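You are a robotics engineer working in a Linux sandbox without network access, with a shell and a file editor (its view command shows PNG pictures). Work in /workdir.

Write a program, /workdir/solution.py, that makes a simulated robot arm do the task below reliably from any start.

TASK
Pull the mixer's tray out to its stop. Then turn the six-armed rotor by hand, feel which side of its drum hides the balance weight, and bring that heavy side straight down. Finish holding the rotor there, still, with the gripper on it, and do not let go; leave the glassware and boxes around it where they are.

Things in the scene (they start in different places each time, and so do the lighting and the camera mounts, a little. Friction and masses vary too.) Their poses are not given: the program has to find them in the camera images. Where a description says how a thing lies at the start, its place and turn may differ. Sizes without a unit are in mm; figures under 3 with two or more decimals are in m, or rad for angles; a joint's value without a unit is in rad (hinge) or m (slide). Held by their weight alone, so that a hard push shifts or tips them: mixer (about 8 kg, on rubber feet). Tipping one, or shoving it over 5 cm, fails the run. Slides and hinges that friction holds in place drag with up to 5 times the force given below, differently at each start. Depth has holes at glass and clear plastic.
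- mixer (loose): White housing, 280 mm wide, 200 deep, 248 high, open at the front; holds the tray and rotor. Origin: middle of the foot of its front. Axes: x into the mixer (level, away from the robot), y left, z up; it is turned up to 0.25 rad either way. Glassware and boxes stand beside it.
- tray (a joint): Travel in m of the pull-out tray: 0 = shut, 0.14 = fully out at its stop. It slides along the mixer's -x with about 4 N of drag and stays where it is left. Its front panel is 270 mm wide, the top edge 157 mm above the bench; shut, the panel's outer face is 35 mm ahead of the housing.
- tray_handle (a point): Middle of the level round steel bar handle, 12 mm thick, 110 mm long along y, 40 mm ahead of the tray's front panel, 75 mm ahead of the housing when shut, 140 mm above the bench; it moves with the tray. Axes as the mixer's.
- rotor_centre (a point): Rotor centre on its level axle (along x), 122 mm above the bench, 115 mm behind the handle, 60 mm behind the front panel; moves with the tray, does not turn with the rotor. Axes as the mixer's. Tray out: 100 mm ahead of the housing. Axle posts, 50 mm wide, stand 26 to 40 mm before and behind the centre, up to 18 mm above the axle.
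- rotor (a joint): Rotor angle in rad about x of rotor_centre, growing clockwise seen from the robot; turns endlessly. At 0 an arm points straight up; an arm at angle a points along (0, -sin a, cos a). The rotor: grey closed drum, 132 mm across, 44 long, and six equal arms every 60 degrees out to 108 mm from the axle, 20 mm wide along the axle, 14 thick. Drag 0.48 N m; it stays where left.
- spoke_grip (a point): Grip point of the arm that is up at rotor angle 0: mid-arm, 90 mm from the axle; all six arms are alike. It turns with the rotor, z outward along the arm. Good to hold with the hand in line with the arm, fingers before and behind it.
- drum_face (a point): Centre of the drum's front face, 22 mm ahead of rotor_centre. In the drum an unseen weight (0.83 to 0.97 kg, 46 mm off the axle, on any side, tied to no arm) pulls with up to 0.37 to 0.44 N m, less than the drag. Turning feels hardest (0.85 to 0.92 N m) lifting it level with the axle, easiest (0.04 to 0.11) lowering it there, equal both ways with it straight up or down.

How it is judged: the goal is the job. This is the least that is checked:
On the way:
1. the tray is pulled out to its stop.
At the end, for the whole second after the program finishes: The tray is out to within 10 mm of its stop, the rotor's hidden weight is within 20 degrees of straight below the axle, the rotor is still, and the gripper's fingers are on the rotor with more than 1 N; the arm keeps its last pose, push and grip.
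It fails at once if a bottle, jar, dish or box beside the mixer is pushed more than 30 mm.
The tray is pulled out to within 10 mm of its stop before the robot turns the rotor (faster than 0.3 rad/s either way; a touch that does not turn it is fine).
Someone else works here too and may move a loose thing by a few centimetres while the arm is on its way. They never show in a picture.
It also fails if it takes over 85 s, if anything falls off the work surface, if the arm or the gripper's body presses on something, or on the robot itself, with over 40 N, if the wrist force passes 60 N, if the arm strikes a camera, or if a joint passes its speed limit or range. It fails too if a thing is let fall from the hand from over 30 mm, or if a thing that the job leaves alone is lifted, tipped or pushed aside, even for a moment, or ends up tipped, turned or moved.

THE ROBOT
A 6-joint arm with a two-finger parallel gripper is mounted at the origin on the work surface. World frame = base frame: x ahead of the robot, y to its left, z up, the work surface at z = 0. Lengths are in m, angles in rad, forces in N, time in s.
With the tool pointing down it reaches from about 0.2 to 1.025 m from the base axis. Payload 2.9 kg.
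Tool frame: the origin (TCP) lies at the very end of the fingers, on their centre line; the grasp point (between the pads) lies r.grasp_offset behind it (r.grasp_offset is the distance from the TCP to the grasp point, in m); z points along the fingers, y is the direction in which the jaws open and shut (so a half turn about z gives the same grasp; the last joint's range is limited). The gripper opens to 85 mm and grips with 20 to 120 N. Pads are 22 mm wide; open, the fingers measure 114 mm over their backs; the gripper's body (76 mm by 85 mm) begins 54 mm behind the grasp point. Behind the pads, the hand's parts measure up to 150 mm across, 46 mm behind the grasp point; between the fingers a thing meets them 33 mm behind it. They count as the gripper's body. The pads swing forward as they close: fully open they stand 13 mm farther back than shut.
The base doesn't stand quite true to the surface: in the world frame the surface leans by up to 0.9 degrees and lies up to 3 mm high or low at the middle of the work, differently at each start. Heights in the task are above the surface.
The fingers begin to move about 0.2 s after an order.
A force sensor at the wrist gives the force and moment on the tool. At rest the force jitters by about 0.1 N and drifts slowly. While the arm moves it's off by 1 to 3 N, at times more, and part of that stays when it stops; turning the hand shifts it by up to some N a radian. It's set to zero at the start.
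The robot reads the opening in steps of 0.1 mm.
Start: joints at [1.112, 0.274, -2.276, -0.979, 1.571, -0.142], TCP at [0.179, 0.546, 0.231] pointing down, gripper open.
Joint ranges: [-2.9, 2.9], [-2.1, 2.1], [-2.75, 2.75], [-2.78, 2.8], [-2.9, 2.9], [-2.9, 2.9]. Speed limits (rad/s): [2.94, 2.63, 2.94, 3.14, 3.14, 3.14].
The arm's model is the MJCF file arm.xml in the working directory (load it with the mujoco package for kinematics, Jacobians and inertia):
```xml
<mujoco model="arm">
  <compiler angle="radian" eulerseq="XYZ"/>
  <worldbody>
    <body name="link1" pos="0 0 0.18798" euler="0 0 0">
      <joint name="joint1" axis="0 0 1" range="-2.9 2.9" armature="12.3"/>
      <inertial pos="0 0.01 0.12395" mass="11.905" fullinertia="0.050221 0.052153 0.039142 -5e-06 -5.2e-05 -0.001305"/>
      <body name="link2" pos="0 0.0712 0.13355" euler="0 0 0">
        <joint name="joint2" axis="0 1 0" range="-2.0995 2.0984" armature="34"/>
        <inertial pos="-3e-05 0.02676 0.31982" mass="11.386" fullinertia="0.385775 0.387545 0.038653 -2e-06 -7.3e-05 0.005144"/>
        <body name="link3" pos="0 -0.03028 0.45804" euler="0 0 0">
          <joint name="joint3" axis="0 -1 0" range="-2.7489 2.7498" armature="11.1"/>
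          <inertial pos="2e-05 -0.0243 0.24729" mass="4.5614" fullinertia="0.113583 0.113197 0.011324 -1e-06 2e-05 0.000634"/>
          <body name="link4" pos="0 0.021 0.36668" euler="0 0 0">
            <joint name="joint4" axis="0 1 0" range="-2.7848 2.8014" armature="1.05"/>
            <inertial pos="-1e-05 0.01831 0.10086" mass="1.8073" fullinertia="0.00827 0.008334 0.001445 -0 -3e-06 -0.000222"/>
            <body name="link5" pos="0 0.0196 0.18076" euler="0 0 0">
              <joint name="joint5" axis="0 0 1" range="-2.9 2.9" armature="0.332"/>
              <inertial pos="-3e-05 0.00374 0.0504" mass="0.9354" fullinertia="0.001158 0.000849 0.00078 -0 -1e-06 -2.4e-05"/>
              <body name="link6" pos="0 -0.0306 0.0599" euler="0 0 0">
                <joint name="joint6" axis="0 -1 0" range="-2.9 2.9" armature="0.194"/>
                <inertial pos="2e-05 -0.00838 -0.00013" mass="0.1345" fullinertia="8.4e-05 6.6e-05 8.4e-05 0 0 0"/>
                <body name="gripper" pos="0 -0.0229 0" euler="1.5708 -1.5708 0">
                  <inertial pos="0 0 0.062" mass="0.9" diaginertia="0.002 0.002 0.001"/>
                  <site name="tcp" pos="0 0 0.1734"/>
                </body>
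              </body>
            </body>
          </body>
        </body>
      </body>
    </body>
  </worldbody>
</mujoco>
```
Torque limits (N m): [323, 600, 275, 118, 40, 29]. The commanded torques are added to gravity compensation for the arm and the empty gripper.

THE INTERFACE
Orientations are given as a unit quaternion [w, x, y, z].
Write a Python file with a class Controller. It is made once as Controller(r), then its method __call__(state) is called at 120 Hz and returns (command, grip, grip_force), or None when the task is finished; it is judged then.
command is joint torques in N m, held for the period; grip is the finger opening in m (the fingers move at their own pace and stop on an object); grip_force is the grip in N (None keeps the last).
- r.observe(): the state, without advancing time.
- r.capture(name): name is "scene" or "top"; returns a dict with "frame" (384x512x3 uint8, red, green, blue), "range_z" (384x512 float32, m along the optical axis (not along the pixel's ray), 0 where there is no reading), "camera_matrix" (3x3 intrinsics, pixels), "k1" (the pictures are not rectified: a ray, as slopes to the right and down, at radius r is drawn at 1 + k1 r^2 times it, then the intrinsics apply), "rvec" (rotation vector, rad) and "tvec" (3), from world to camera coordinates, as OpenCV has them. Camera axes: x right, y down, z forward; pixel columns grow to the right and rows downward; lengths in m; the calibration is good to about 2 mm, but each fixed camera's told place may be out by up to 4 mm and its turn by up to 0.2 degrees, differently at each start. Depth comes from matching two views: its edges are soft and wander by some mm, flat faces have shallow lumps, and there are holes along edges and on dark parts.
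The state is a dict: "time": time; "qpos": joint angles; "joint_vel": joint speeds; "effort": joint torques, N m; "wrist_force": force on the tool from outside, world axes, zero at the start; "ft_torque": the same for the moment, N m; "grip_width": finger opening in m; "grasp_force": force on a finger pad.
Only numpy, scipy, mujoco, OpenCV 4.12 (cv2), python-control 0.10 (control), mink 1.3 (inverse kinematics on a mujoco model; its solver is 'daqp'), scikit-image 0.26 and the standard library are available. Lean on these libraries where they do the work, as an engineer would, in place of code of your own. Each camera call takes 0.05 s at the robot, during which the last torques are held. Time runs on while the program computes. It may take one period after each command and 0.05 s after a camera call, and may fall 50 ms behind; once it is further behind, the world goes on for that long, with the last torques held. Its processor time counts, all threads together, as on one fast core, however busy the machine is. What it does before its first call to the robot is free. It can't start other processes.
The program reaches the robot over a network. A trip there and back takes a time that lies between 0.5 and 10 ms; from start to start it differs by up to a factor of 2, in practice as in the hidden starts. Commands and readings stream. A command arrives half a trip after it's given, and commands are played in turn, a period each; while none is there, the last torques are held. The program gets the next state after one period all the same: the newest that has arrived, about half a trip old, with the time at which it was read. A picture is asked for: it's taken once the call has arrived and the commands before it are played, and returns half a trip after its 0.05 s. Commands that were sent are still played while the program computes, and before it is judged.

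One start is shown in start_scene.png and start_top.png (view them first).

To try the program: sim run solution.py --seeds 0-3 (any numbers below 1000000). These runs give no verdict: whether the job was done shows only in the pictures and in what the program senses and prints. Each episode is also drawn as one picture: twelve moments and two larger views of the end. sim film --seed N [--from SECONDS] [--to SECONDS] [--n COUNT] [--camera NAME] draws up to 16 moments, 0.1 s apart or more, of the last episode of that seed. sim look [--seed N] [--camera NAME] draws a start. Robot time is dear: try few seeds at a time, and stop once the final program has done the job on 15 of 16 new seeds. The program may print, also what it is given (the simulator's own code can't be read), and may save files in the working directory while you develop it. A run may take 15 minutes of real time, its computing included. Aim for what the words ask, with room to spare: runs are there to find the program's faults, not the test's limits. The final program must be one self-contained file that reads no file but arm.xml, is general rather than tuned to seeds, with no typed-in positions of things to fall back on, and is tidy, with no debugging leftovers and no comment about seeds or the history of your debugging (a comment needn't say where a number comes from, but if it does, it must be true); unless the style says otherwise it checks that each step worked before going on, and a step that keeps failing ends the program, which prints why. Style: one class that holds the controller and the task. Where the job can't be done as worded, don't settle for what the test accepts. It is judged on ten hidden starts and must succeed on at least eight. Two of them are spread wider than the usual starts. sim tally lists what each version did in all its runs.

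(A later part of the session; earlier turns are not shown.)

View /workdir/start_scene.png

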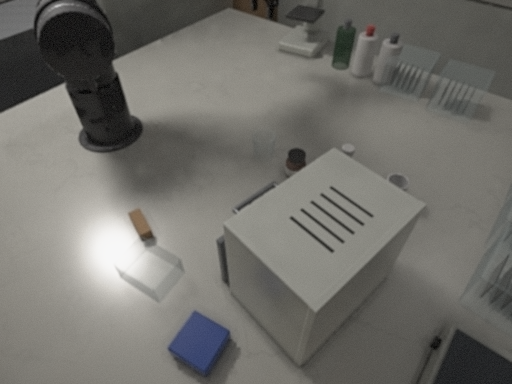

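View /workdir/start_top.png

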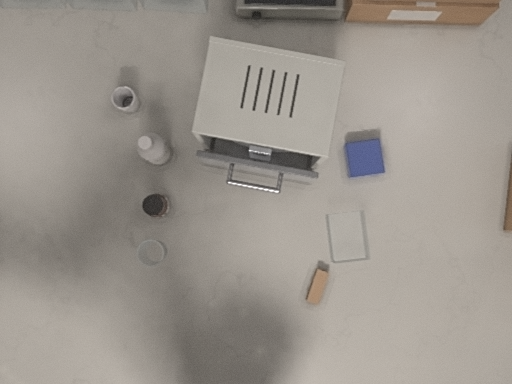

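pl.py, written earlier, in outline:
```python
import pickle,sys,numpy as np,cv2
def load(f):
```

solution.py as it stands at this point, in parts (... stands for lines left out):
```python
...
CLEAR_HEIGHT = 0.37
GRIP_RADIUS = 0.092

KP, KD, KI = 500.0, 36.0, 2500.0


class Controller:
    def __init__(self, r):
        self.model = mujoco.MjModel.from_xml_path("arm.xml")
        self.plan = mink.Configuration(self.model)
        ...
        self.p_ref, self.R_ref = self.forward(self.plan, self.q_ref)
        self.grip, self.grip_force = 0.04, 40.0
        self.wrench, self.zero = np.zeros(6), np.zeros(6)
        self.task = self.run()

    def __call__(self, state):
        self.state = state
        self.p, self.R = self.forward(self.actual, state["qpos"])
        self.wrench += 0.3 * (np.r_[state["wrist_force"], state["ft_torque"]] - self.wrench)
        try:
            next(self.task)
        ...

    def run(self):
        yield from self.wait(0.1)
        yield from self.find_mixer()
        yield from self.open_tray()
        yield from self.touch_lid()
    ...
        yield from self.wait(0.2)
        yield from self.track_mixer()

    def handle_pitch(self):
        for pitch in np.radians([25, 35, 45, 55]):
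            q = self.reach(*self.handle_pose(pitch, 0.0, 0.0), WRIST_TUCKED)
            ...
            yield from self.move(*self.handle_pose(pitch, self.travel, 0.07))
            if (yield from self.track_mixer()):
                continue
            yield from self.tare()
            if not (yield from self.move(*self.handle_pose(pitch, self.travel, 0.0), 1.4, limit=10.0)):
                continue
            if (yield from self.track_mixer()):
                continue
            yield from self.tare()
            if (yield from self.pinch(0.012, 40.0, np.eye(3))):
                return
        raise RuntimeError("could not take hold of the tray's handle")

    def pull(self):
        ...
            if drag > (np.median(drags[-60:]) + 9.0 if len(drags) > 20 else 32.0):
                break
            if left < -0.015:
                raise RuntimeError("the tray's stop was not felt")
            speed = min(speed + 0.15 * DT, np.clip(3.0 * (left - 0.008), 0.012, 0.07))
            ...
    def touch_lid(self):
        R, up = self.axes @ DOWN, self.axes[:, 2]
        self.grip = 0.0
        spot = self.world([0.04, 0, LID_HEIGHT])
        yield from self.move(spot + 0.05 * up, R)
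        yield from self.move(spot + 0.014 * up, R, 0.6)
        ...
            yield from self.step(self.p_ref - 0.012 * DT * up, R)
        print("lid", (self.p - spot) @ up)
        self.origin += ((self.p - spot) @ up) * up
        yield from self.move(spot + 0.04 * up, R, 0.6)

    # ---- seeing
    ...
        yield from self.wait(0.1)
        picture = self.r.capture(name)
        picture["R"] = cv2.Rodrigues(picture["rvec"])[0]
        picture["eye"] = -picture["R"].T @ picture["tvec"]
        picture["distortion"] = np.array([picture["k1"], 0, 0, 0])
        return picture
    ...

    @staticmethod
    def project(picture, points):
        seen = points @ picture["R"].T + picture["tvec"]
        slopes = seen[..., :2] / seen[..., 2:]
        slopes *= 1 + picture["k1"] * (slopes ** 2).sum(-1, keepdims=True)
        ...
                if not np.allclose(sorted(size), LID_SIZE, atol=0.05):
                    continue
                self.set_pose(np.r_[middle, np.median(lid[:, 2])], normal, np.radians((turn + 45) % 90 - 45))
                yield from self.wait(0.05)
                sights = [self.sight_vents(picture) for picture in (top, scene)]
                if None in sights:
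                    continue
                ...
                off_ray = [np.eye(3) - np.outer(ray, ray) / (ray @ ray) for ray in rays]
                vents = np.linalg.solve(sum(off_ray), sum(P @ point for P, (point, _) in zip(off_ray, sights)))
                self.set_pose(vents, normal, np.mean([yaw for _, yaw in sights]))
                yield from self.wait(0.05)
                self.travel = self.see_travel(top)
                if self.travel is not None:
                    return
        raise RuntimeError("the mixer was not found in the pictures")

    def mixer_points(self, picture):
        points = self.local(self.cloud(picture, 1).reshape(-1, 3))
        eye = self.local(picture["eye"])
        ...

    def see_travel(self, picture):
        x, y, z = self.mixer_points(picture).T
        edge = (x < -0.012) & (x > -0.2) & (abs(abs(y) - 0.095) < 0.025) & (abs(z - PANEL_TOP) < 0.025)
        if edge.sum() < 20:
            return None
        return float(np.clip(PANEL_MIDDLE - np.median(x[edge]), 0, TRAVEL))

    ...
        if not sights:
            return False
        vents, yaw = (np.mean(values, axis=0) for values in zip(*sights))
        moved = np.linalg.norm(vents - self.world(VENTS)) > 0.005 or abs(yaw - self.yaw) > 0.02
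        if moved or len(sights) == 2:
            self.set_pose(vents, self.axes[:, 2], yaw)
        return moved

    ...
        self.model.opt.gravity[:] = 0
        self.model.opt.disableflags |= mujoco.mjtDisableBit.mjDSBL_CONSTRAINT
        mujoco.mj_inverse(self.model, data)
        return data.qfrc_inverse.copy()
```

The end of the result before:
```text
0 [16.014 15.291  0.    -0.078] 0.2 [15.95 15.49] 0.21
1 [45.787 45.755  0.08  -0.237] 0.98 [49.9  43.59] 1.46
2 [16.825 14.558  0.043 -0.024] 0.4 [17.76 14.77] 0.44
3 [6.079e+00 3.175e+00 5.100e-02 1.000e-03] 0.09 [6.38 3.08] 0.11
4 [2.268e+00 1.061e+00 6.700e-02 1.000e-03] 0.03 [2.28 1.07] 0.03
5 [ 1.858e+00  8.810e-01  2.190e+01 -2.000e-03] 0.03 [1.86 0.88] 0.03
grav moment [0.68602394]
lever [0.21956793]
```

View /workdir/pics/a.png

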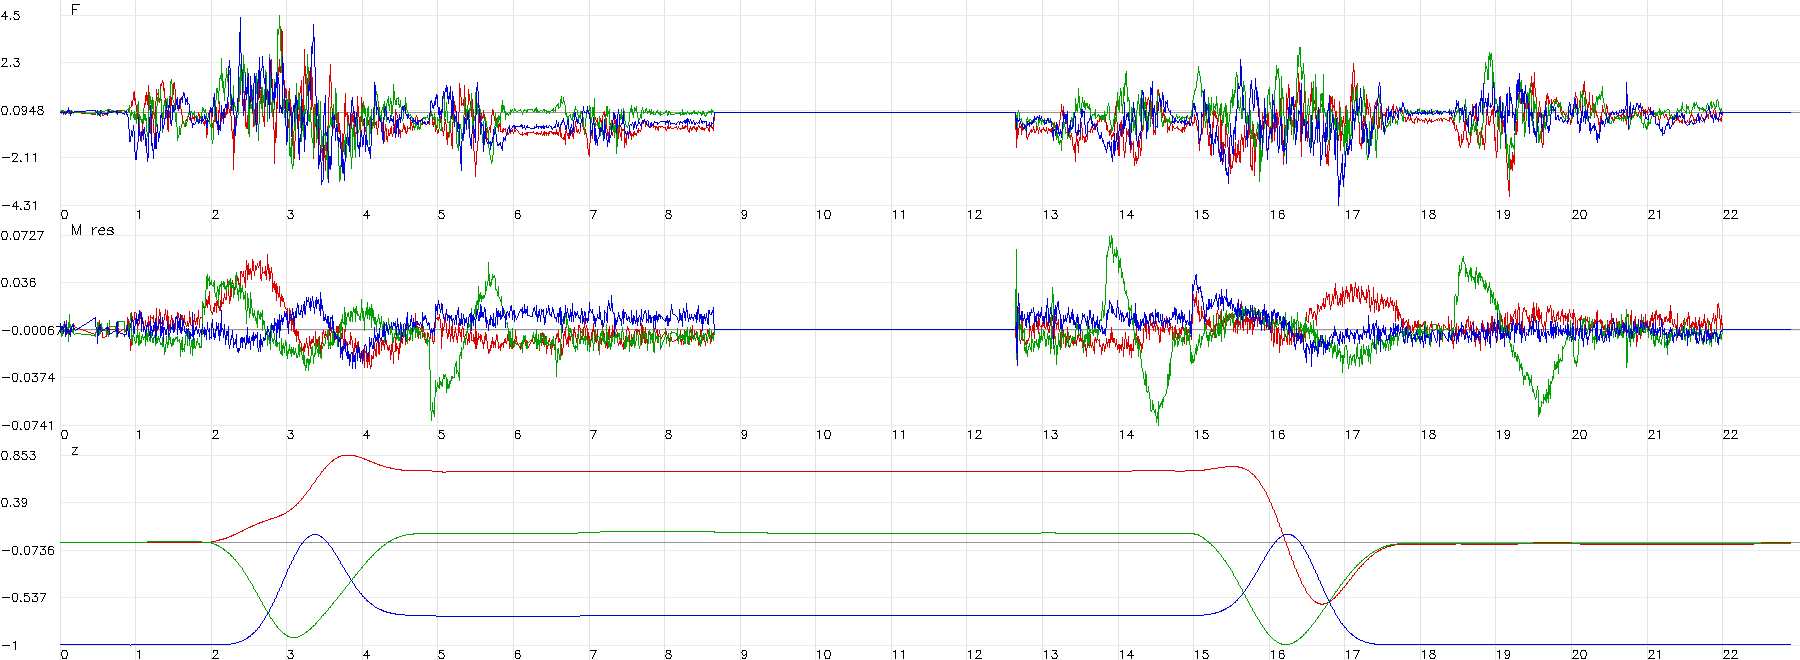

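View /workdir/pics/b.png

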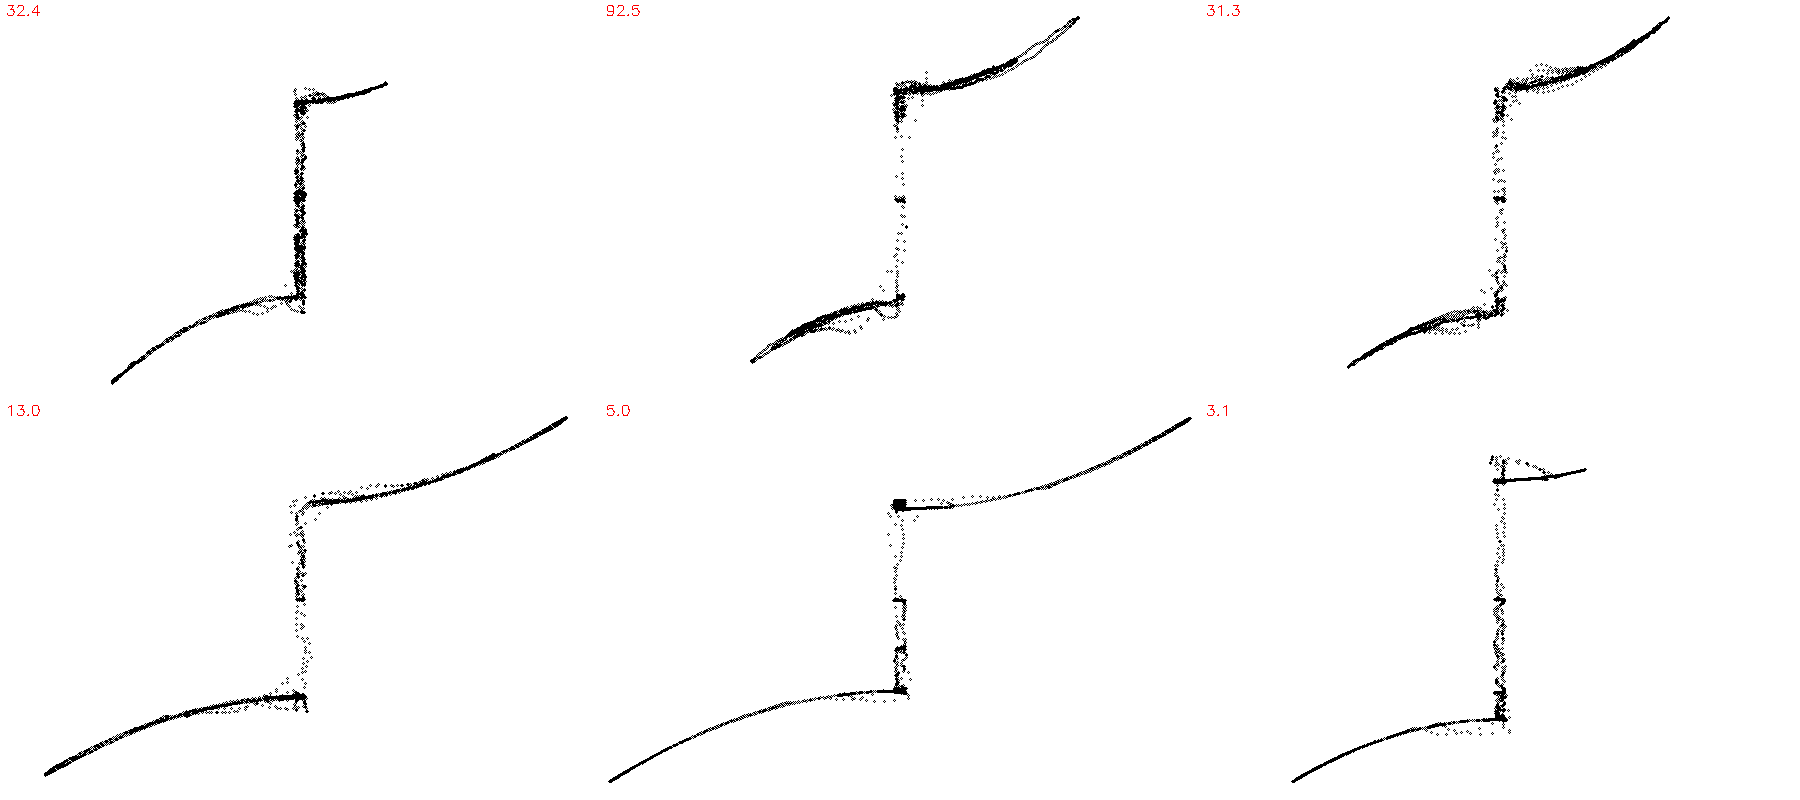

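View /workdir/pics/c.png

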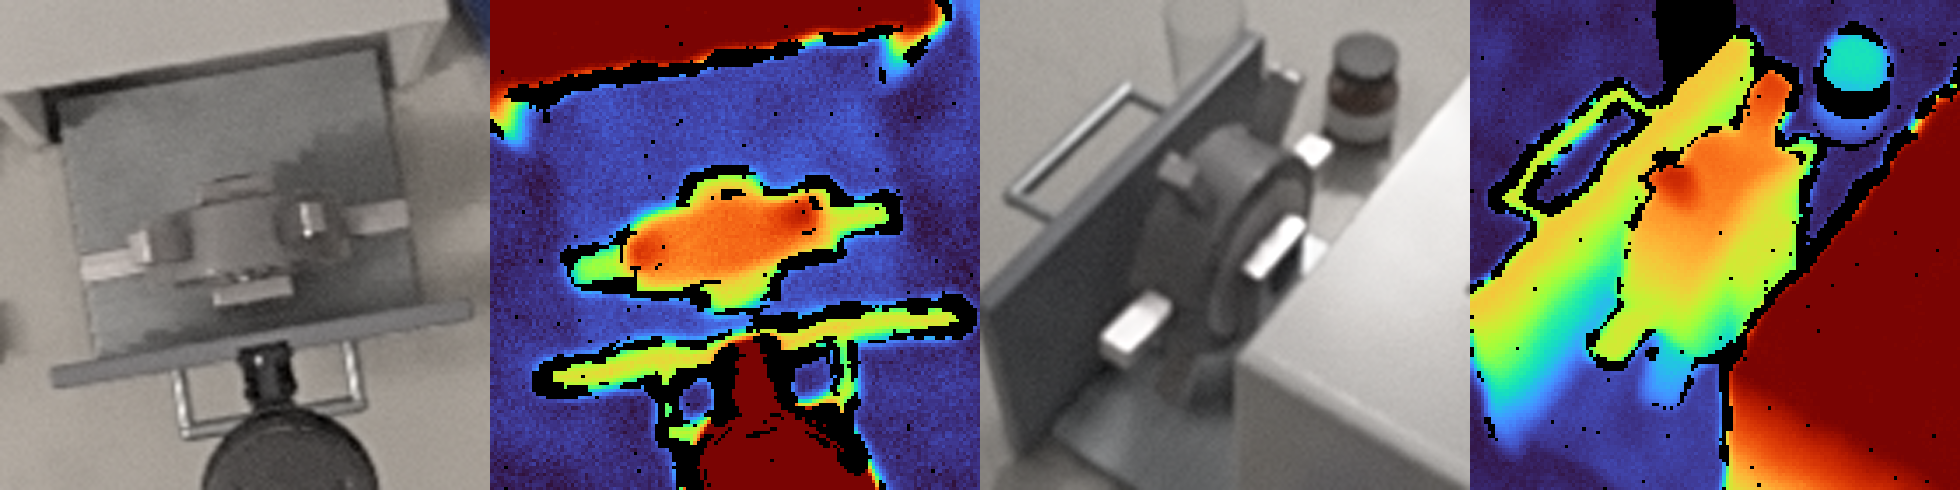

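```bash
cd /workdir; python - <<'E'
s=open('solution.py').read()
def rep(a,b):
    global s
    assert s.count(a)==1,a
    s=s.replace(a,b)
def between(a,b,new):
    global s
    i=s.index(a);j=s.index(b,i);s=s[:i]+new+s[j:]
rep("KP, KD, KI = 500.0, 36.0, 2500.0","""KP, KD, KI = 500.0, 36.0, 2500.0
DRY_FRICTION = 0.85 * np.array([16.0, 50.0, 17.8, 6.4, 2.3, 1.85])
VISCOUS_FRICTION = np.array([15.0, 44.0, 15.0, 3.1, 1.05, 0.9])
SENSOR_TO_TCP = 0.1734
HAND_MOMENT = 0.686""")
rep("        self.task = self.run()","        self.camera_error = dict.fromkeys(('top', 'scene'), np.zeros(3))\n        self.task = self.run()")
rep("""self.wrench += 0.3 * (np.r_[state["wrist_force"], state["ft_torque"]] - self.wrench)""",
"""moment = state["ft_torque"] - HAND_MOMENT * np.cross(self.R[:, 2], [0, 0, -1])
        self.wrench += 0.3 * (np.r_[state["wrist_force"], moment] - self.wrench)""")
between("        yield from self.find_mixer()","    def handle_pitch","""        pictures = yield from self.find_mixer()
        yield from self.touch_lid()
        self.align_cameras(pictures)
        yield from self.open_tray()
        angle = yield from self.find_rotor()
        yield from self.straddle(angle)
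        self.samples = []
        self.turned = 0.0
        yield from self.hold()
        yield from self.turn(PITCH / 2)
        for _ in range(6):
            yield from self.regrip(-PITCH / 2)
            yield from self.turn(PITCH / 2)
        yield from self.regrip(-PITCH / 2)
        yield from self.turn(0.0)
        yield from self.turn(-PITCH / 2)
        self.grip = 0.045
        yield from self.wait(0.5)
        yield from self.move(self.p_ref - 0.06 * self.R_ref[:, 2], self.R_ref, 0.7)
        yield from self.move(self.world([-0.24, 0, CLEAR_HEIGHT]), self.axes @ DOWN)
        yield from self.find_rotor()

    # ---- rotor

    def find_rotor(self):
        yield from self.track_mixer()
        angles, radii, along = np.meshgrid(np.radians(np.arange(-119, 120, 2)), np.linspace(0.080, 0.104, 7),
                                           np.linspace(-0.006, 0.006, 4))
        ring = self.origin + (AXLE + np.stack([along, -radii * np.sin(angles), radii * np.cos(angles)], -1)) @ self.axes.T
        total = 0
        for name in ("top", "scene"):
            picture = yield from self.look(name)
            column, row = np.moveaxis(np.rint(self.project(picture, ring)).astype(int), -1, 0)
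            depth = picture["range_z"][row.clip(0, 383), column.clip(0, 511)]
            behind = np.where(depth > 0, depth * self.depth_scale(picture) - (ring - picture["eye"]) @ picture["R"][2], np.nan)
            solid = np.nan_to_num(np.interp(behind, [-0.03, -0.015, 0.0, 0.02], [0, 1, 1, -0.3]))
            harmonic = np.mean(solid * np.exp(6j * angles))
            print(name, np.degrees(np.angle(harmonic) / 6).round(1), abs(harmonic).round(3))
            total += harmonic
            if name == "top":
                print("travel", self.see_travel(picture))
        return np.angle(total) / 6

    def arm_pose(self, angle, lift):
        R = self.axes @ Rotation.from_euler("x", angle).as_matrix() @ DOWN
        return self.axle - (GRIP_RADIUS - self.r.grasp_offset + lift) * R[:, 2], R

    def straddle(self, angle):
        self.axle = self.world(AXLE + [self.stop_error + 0.0005, 0, 0])
        self.angle, self.lift, self.grip = angle, 0.0, 0.045
        yield from self.move(*self.arm_pose(angle, 0.085))
        yield from self.tare()
        if not (yield from self.move(*self.arm_pose(angle, 0.0), 1.3, limit=10.0)):
            raise RuntimeError("the hand met something on its way to the rotor")

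    def hold(self):
        yield from self.tare()
        if not (yield from self.pinch(0.020, 60.0, np.zeros((3, 3)))):
            raise RuntimeError("no rotor arm between the fingers")

    def regrip(self, angle):
        self.grip = 0.045
        yield from self.wait(0.4)
        start, lift = self.angle, self.lift
        for s in self.ramp(1.1):
            yield from self.step(*self.arm_pose(start + s * (angle - start), lift * (1 - s)))
        self.angle, self.lift = angle, 0.0
        yield from self.hold()

    def turn(self, angle):
        start = self.angle
        for s in self.ramp(0.4 + abs(angle - start) / 0.65):
            outward = -self.R_ref[:, 2]
            self.lift += self.give(np.outer(outward, outward)) @ outward
            yield from self.step(*self.arm_pose(start + s * (angle - start), self.lift))
            self.samples.append(np.r_[self.state["time"], self.turned + s * (angle - start), start + s * (angle - start), self.lift,
                                      self.wrench - self.zero, self.p, self.R.ravel()])
        self.angle = angle
        self.turned += angle - start

    # ---- tray

    def open_tray(self):
        pitch = self.handle_pitch()
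        p, R = self.handle_pose(pitch, self.travel, 0.07)
        self.grip = 0.04
        yield from self.swing(np.r_[p[:2], CLEAR_HEIGHT], R, WRIST_TUCKED)
        yield from self.take_handle(pitch)
        yield from self.pull()
        jaws = self.R[:, 1]
        self.stop_error = (self.p - self.world(HANDLE - [TRAVEL, 0, 0])) @ jaws / (self.axes[:, 0] @ jaws)
        print("stop error", self.stop_error)
        self.grip = 0.04
        yield from self.comply(0.5, np.eye(3))
        yield from self.move(self.p_ref - 0.05 * self.R_ref[:, 2], self.R_ref, 0.6)
        yield from self.move(np.r_[self.p_ref[:2], CLEAR_HEIGHT], self.R_ref, 1.0)
        aside = self.world([-0.24, 0, CLEAR_HEIGHT])
        aside[:2] *= min(1.0, 0.42 / np.linalg.norm(aside[:2]))
        yield from self.swing(aside, self.axes @ DOWN, WRIST_AHEAD)

""")
rep("""            if (yield from self.pinch(0.012, 40.0, np.eye(3))):""","""            self.grip_force = 20.0
            for self.grip in np.linspace(0.03, 0.008, 14):
                yield from self.comply(0.05, np.eye(3))
            if (yield from self.pinch(0.012, 45.0, np.eye(3))):""")
between("        spot = self.world([0.04","        yield from self.tare()","""        spot = self.world([0.10, 0.08, LID_HEIGHT])
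        yield from self.move(np.r_[self.p_ref[:2], CLEAR_HEIGHT - 0.04], self.R_ref, 0.7)
        yield from self.swing(spot + 0.06 * up, R, WRIST_AHEAD)
        yield from self.move(spot + 0.016 * up, R, 0.6)
""")
rep("yield from self.move(spot + 0.04 * up, R, 0.6)","yield from self.move(np.r_[spot[:2], CLEAR_HEIGHT], R, 0.8)")
rep("""        picture["eye"] = -picture["R"].T @ picture["tvec"]""","""        picture["eye"] = -picture["R"].T @ picture["tvec"] - self.camera_error[name]""")
rep("""seen = points @ picture["R"].T + picture["tvec"]""","""seen = (points - picture["eye"]) @ picture["R"].T""")
between("                yield from self.wait(0.05)\n                self.travel","        raise Runtime","""                return {"top": top, "scene": scene}
""")
between("    def mixer_points","        edge = ","""    def align_cameras(self, pictures):
        sights = {name: self.sight_vents(picture) for name, picture in pictures.items()}
        vents = np.mean([point for point, _ in sights.values()], axis=0)
        self.set_pose(vents, self.axes[:, 2], self.yaw)
        self.camera_error = {name: point - vents for name, (point, _) in sights.items()}
        print(self.camera_error)
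        pictures["top"]["eye"] -= self.camera_error["top"]
        self.travel = self.see_travel(pictures["top"])

    def depth_scale(self, picture):
        lid = self.world(VENTS) + np.mgrid[-0.07:0.07:15j, -0.11:0.11:15j].reshape(2, -1).T @ self.axes[:, :2].T
        column, row = np.rint(self.project(picture, lid)).astype(int).T
        depth = picture["range_z"][row.clip(0, 383), column.clip(0, 511)]
        return 1 / np.median(depth / ((lid - picture["eye"]) @ picture["R"][2]))

    def see_travel(self, picture):
        points = picture["eye"] + (self.cloud(picture, 2).reshape(-1, 3) - picture["eye"]) * self.depth_scale(picture)
        x, y, z = self.local(points).T
""")
rep("""edge = (x < -0.012) & (x > -0.2) & (abs(abs(y) - 0.095) < 0.025) & (abs(z - PANEL_TOP) < 0.025)
        if edge.sum() < 20:
            return None""","""edge = (x < -0.012) & (x > -0.2) & (abs(abs(y) - 0.1) < 0.03) & (abs(z - PANEL_TOP) < 0.025)
        if edge.sum() < 8:
            raise RuntimeError("the tray's front panel was not seen")""")
rep("""        if moved or len(sights) == 2:
            self.set_pose(vents, self.axes[:, 2], yaw)""","""        self.set_pose(vents, self.axes[:, 2], yaw)""")
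rep("> 0.005 or abs(yaw","> 0.003 or abs(yaw")
rep("""        return data.qfrc_inverse.copy()""","""        return data.qfrc_inverse + VISCOUS_FRICTION * v + DRY_FRICTION * np.tanh((v + 8 * error) / 0.02)""")
open('solution.py','w').write(s)
E
cat solution.py devtail.py > dev.py; sim run dev.py --seeds 10-11
```

```text
seed 10: ran (63.48 s, 0.94 s of it while the program computed)
  peaks (forces smoothed over 0.04 s; joint_speed as a share of its limit): {'wrist_N': 21.72, 'joint_speed': 0.67}
  printed:
    lid -0.003613453646808638
    {'top': array([-4.03991115e-04, -2.31691871e-03, -1.31493314e-05]), 'scene': array([4.03991115e-04, 2.31691871e-03, 1.31493314e-05])}
    top 0.99 [-0.  0.  0.]
    scene 0.99 [-0. -0. -0.]
    top 0.99 [0. 0. 0.]
    scene 0.99 [ 0. -0.  0.]
    pinch 0.010406 43.759868144989014
    pull 0.13431633249512992 0.0004464453891612763 10.96440617061721
    stop error -0.001228321306020765
    top 0.99 [-0.0002  0.     -0.    ]
    scene 0.99 [-0.0003  0.     -0.    ]
    top -23.2 0.158
    travel 0.13686440717091605
    scene -21.3 0.195
    pinch 0.019118 62.41227865219116
    pinch 0.019118 61.64347171783447
    pinch 0.019118 61.60433113574982
    pinch 0.019118 61.70273423194885
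    pinch 0.019118 61.676058769226074
    pinch 0.019118 61.62071406841278
    pinch 0.019118 61.58361732959747
    pinch 0.019118 61.583223938941956
    top 0.99 [ 0. -0. -0.]
    scene 0.99 [-0. -0. -0.]
    top 29.1 0.163
    travel 0.13777238572879136
    scene 28.8 0.207
    data/run_22768_7506.pkl origin [ 0.691 -0.097  0.   ] yaw -0.177 travel 0.0052
seed 11: ran (61.63 s, 1.18 s of it while the program computed)
  peaks (forces smoothed over 0.04 s; joint_speed as a share of its limit): {'wrist_N': 23.61, 'joint_speed': 0.67}
  printed:
    lid 0.0023472652750389927
    {'top': array([-8.87864868e-04,  6.94386926e-04, -7.40125348e-06]), 'scene': array([ 8.87864868e-04, -6.94386926e-04,  7.40125348e-06])}
    top 0.85 None
    scene 0.99 [-0.0001  0.      0.    ]
    top 0.66 None
    scene 0.99 [0.0001 0.     0.    ]
    pinch 0.010285 43.77120494842529
    pull 0.1385557262219258 0.001444273778074212 9.584916105716879
    stop error 0.001688751065258185
    top 0.99 [-0.0004 -0.0001  0.    ]
    scene 0.99 [-0.0003 -0.0001  0.    ]
    top 24.5 0.176
    travel 0.13575591975358878
    scene 24.3 0.108
    pinch 0.018997 62.306780219078064
    pinch 0.019118 62.311599254608154
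    pinch 0.019118 62.22405195236206
    pinch 0.019118 61.96549952030182
    pinch 0.018997 61.8330842256546
    pinch 0.018997 61.63203299045563
    pinch 0.018997 61.3371741771698
    pinch 0.018876 60.97907245159149
    top 0.99 [-0.0001  0.      0.    ]
    scene 0.99 [-0.  0.  0.]
    top 27.1 0.17
    travel 0.13631025664896168
    scene 25.5 0.115
    data/run_22769_2845.pkl origin [ 0.556 -0.073 -0.002] yaw -0.234 travel 0.0
seed 10 drawn, picture: /workdir/pics/film_15_10.png
seed 11 drawn, picture: /workdir/pics/film_15_11.png
2 run
```

View /workdir/pics/film_15_11.png

```bash
cd /workdir; python pl.py data/run_22769_2845.pkl 3 36; cat > an.py <<'E'
from pl import *
for n,f in enumerate(sys.argv[1:]):
    d=load(f);S=np.array(d['extra']['samples']);A=d['axes'];ax=d['extra']['axle']
    t,turned,ang,lift=S[:,:4].T;F=S[:,4:7];M=S[:,7:10];p=S[:,10:13];R=S[:,13:].reshape(-1,3,3)
    z=R[:,:,2];x=A[:,0];tang=np.cross(x,-z)
    Ft=-(F*tang).sum(1);Fr=(F*-z).sum(1);Mx=M@x
    tau=-((M+np.cross(p-.1734*z-ax,F))@x)
    pl=(p-ax)@A;act=np.arctan2(-(pl[:,1]+.0187*(-z@A)[:,1]),pl[:,2]+.0187*(-z@A)[:,2])
    i=np.arange(len(t))/120
    plot(i,[('Ft Mx/.155',np.c_[Ft,Mx/.155]),('tau, from M',np.c_[tau,Mx*.092/.155]),('Fr Fx',np.c_[Fr,F@x]),('lift',lift*1e3),('lag deg',np.degrees(ang-act)),('turned',turned)],out='pics/%s.png'%'bcde'[n],H=190)
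E
python an.py data/run_22768_7506.pkl data/run_22769_2845.pkl; python fr.py data/run_22768_7506.pkl >/tmp/o1; python fr.py data/run_22769_2845.pkl >/tmp/o2; cat /tmp/o1 /tmp/o2;  python pl.py data/run_22769_2845.pkl 3 36; python an.py data/run_22768_7506.pkl data/run_22769_2845.pkl
```

View /workdir/pics/a.png

View /workdir/pics/b.png

View /workdir/pics/c.png

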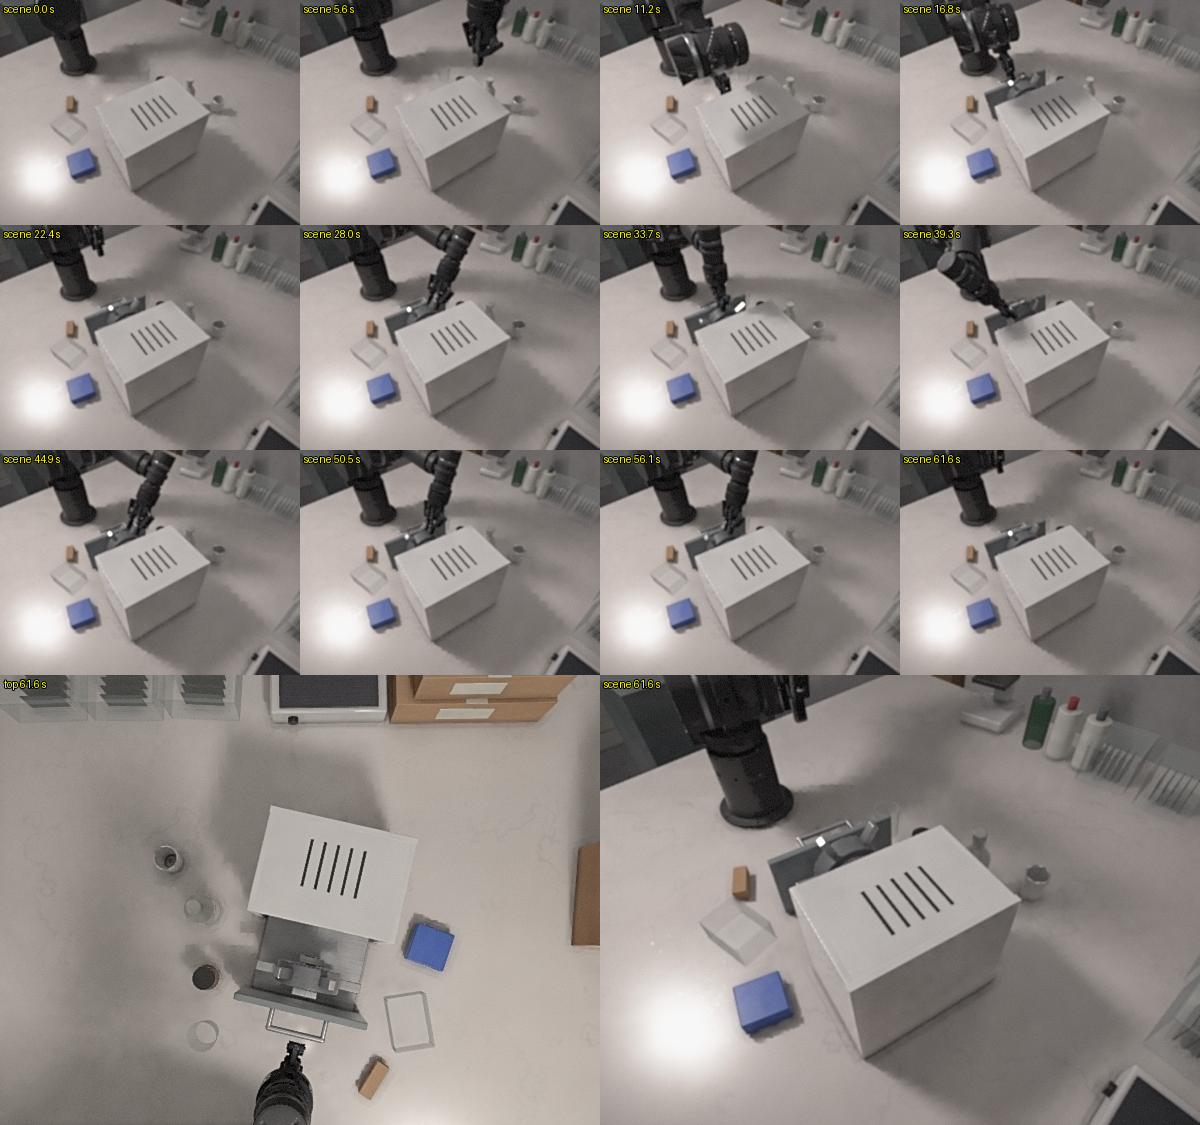

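```text
cpu ms [   0.            3.46157079 1109.269945  ]
0 [15.854 16.16   0.     0.028] 0.4 [15.86 16.17] 0.4
1 [46.14  45.194  0.084 -0.213] 1.5 [50.3  42.87] 1.88
2 [17.075 14.574  0.035 -0.03 ] 0.56 [17.78 14.82] 0.57
3 [5.972 3.262 0.06  0.007] 0.36 [6.36 3.13] 0.37
4 [ 2.268e+00  1.078e+00  1.000e-02 -2.000e-03] 0.05 [2.27 1.08] 0.05
5 [1.8580e+00 8.9100e-01 1.4413e+01 1.0000e-03] 0.03 [1.86 0.89] 0.03
grav moment [0.69792994]
lever [0.0042782]
0 [15.765 16.185  0.    -0.019] 0.45 [15.77 16.18] 0.45
1 [4.5994e+01 4.6454e+01 7.8000e-02 3.8000e-02] 1.35 [49.49 43.41] 1.64
2 [16.736 14.935  0.044 -0.06 ] 0.8 [17.54 15.25] 0.84
3 [ 5.708  3.37   0.094 -0.028] 0.42 [6.34 3.19] 0.43
4 [ 2.268e+00  1.080e+00  7.000e-03 -1.000e-03] 0.05 [2.27 1.08] 0.05
5 [ 1.854  0.897 -3.612  0.   ] 0.04 [1.85 0.9 ] 0.04
grav moment [0.69711201]
lever [-0.00035533]
cpu ms [   0.            3.46157079 1109.269945  ]
```

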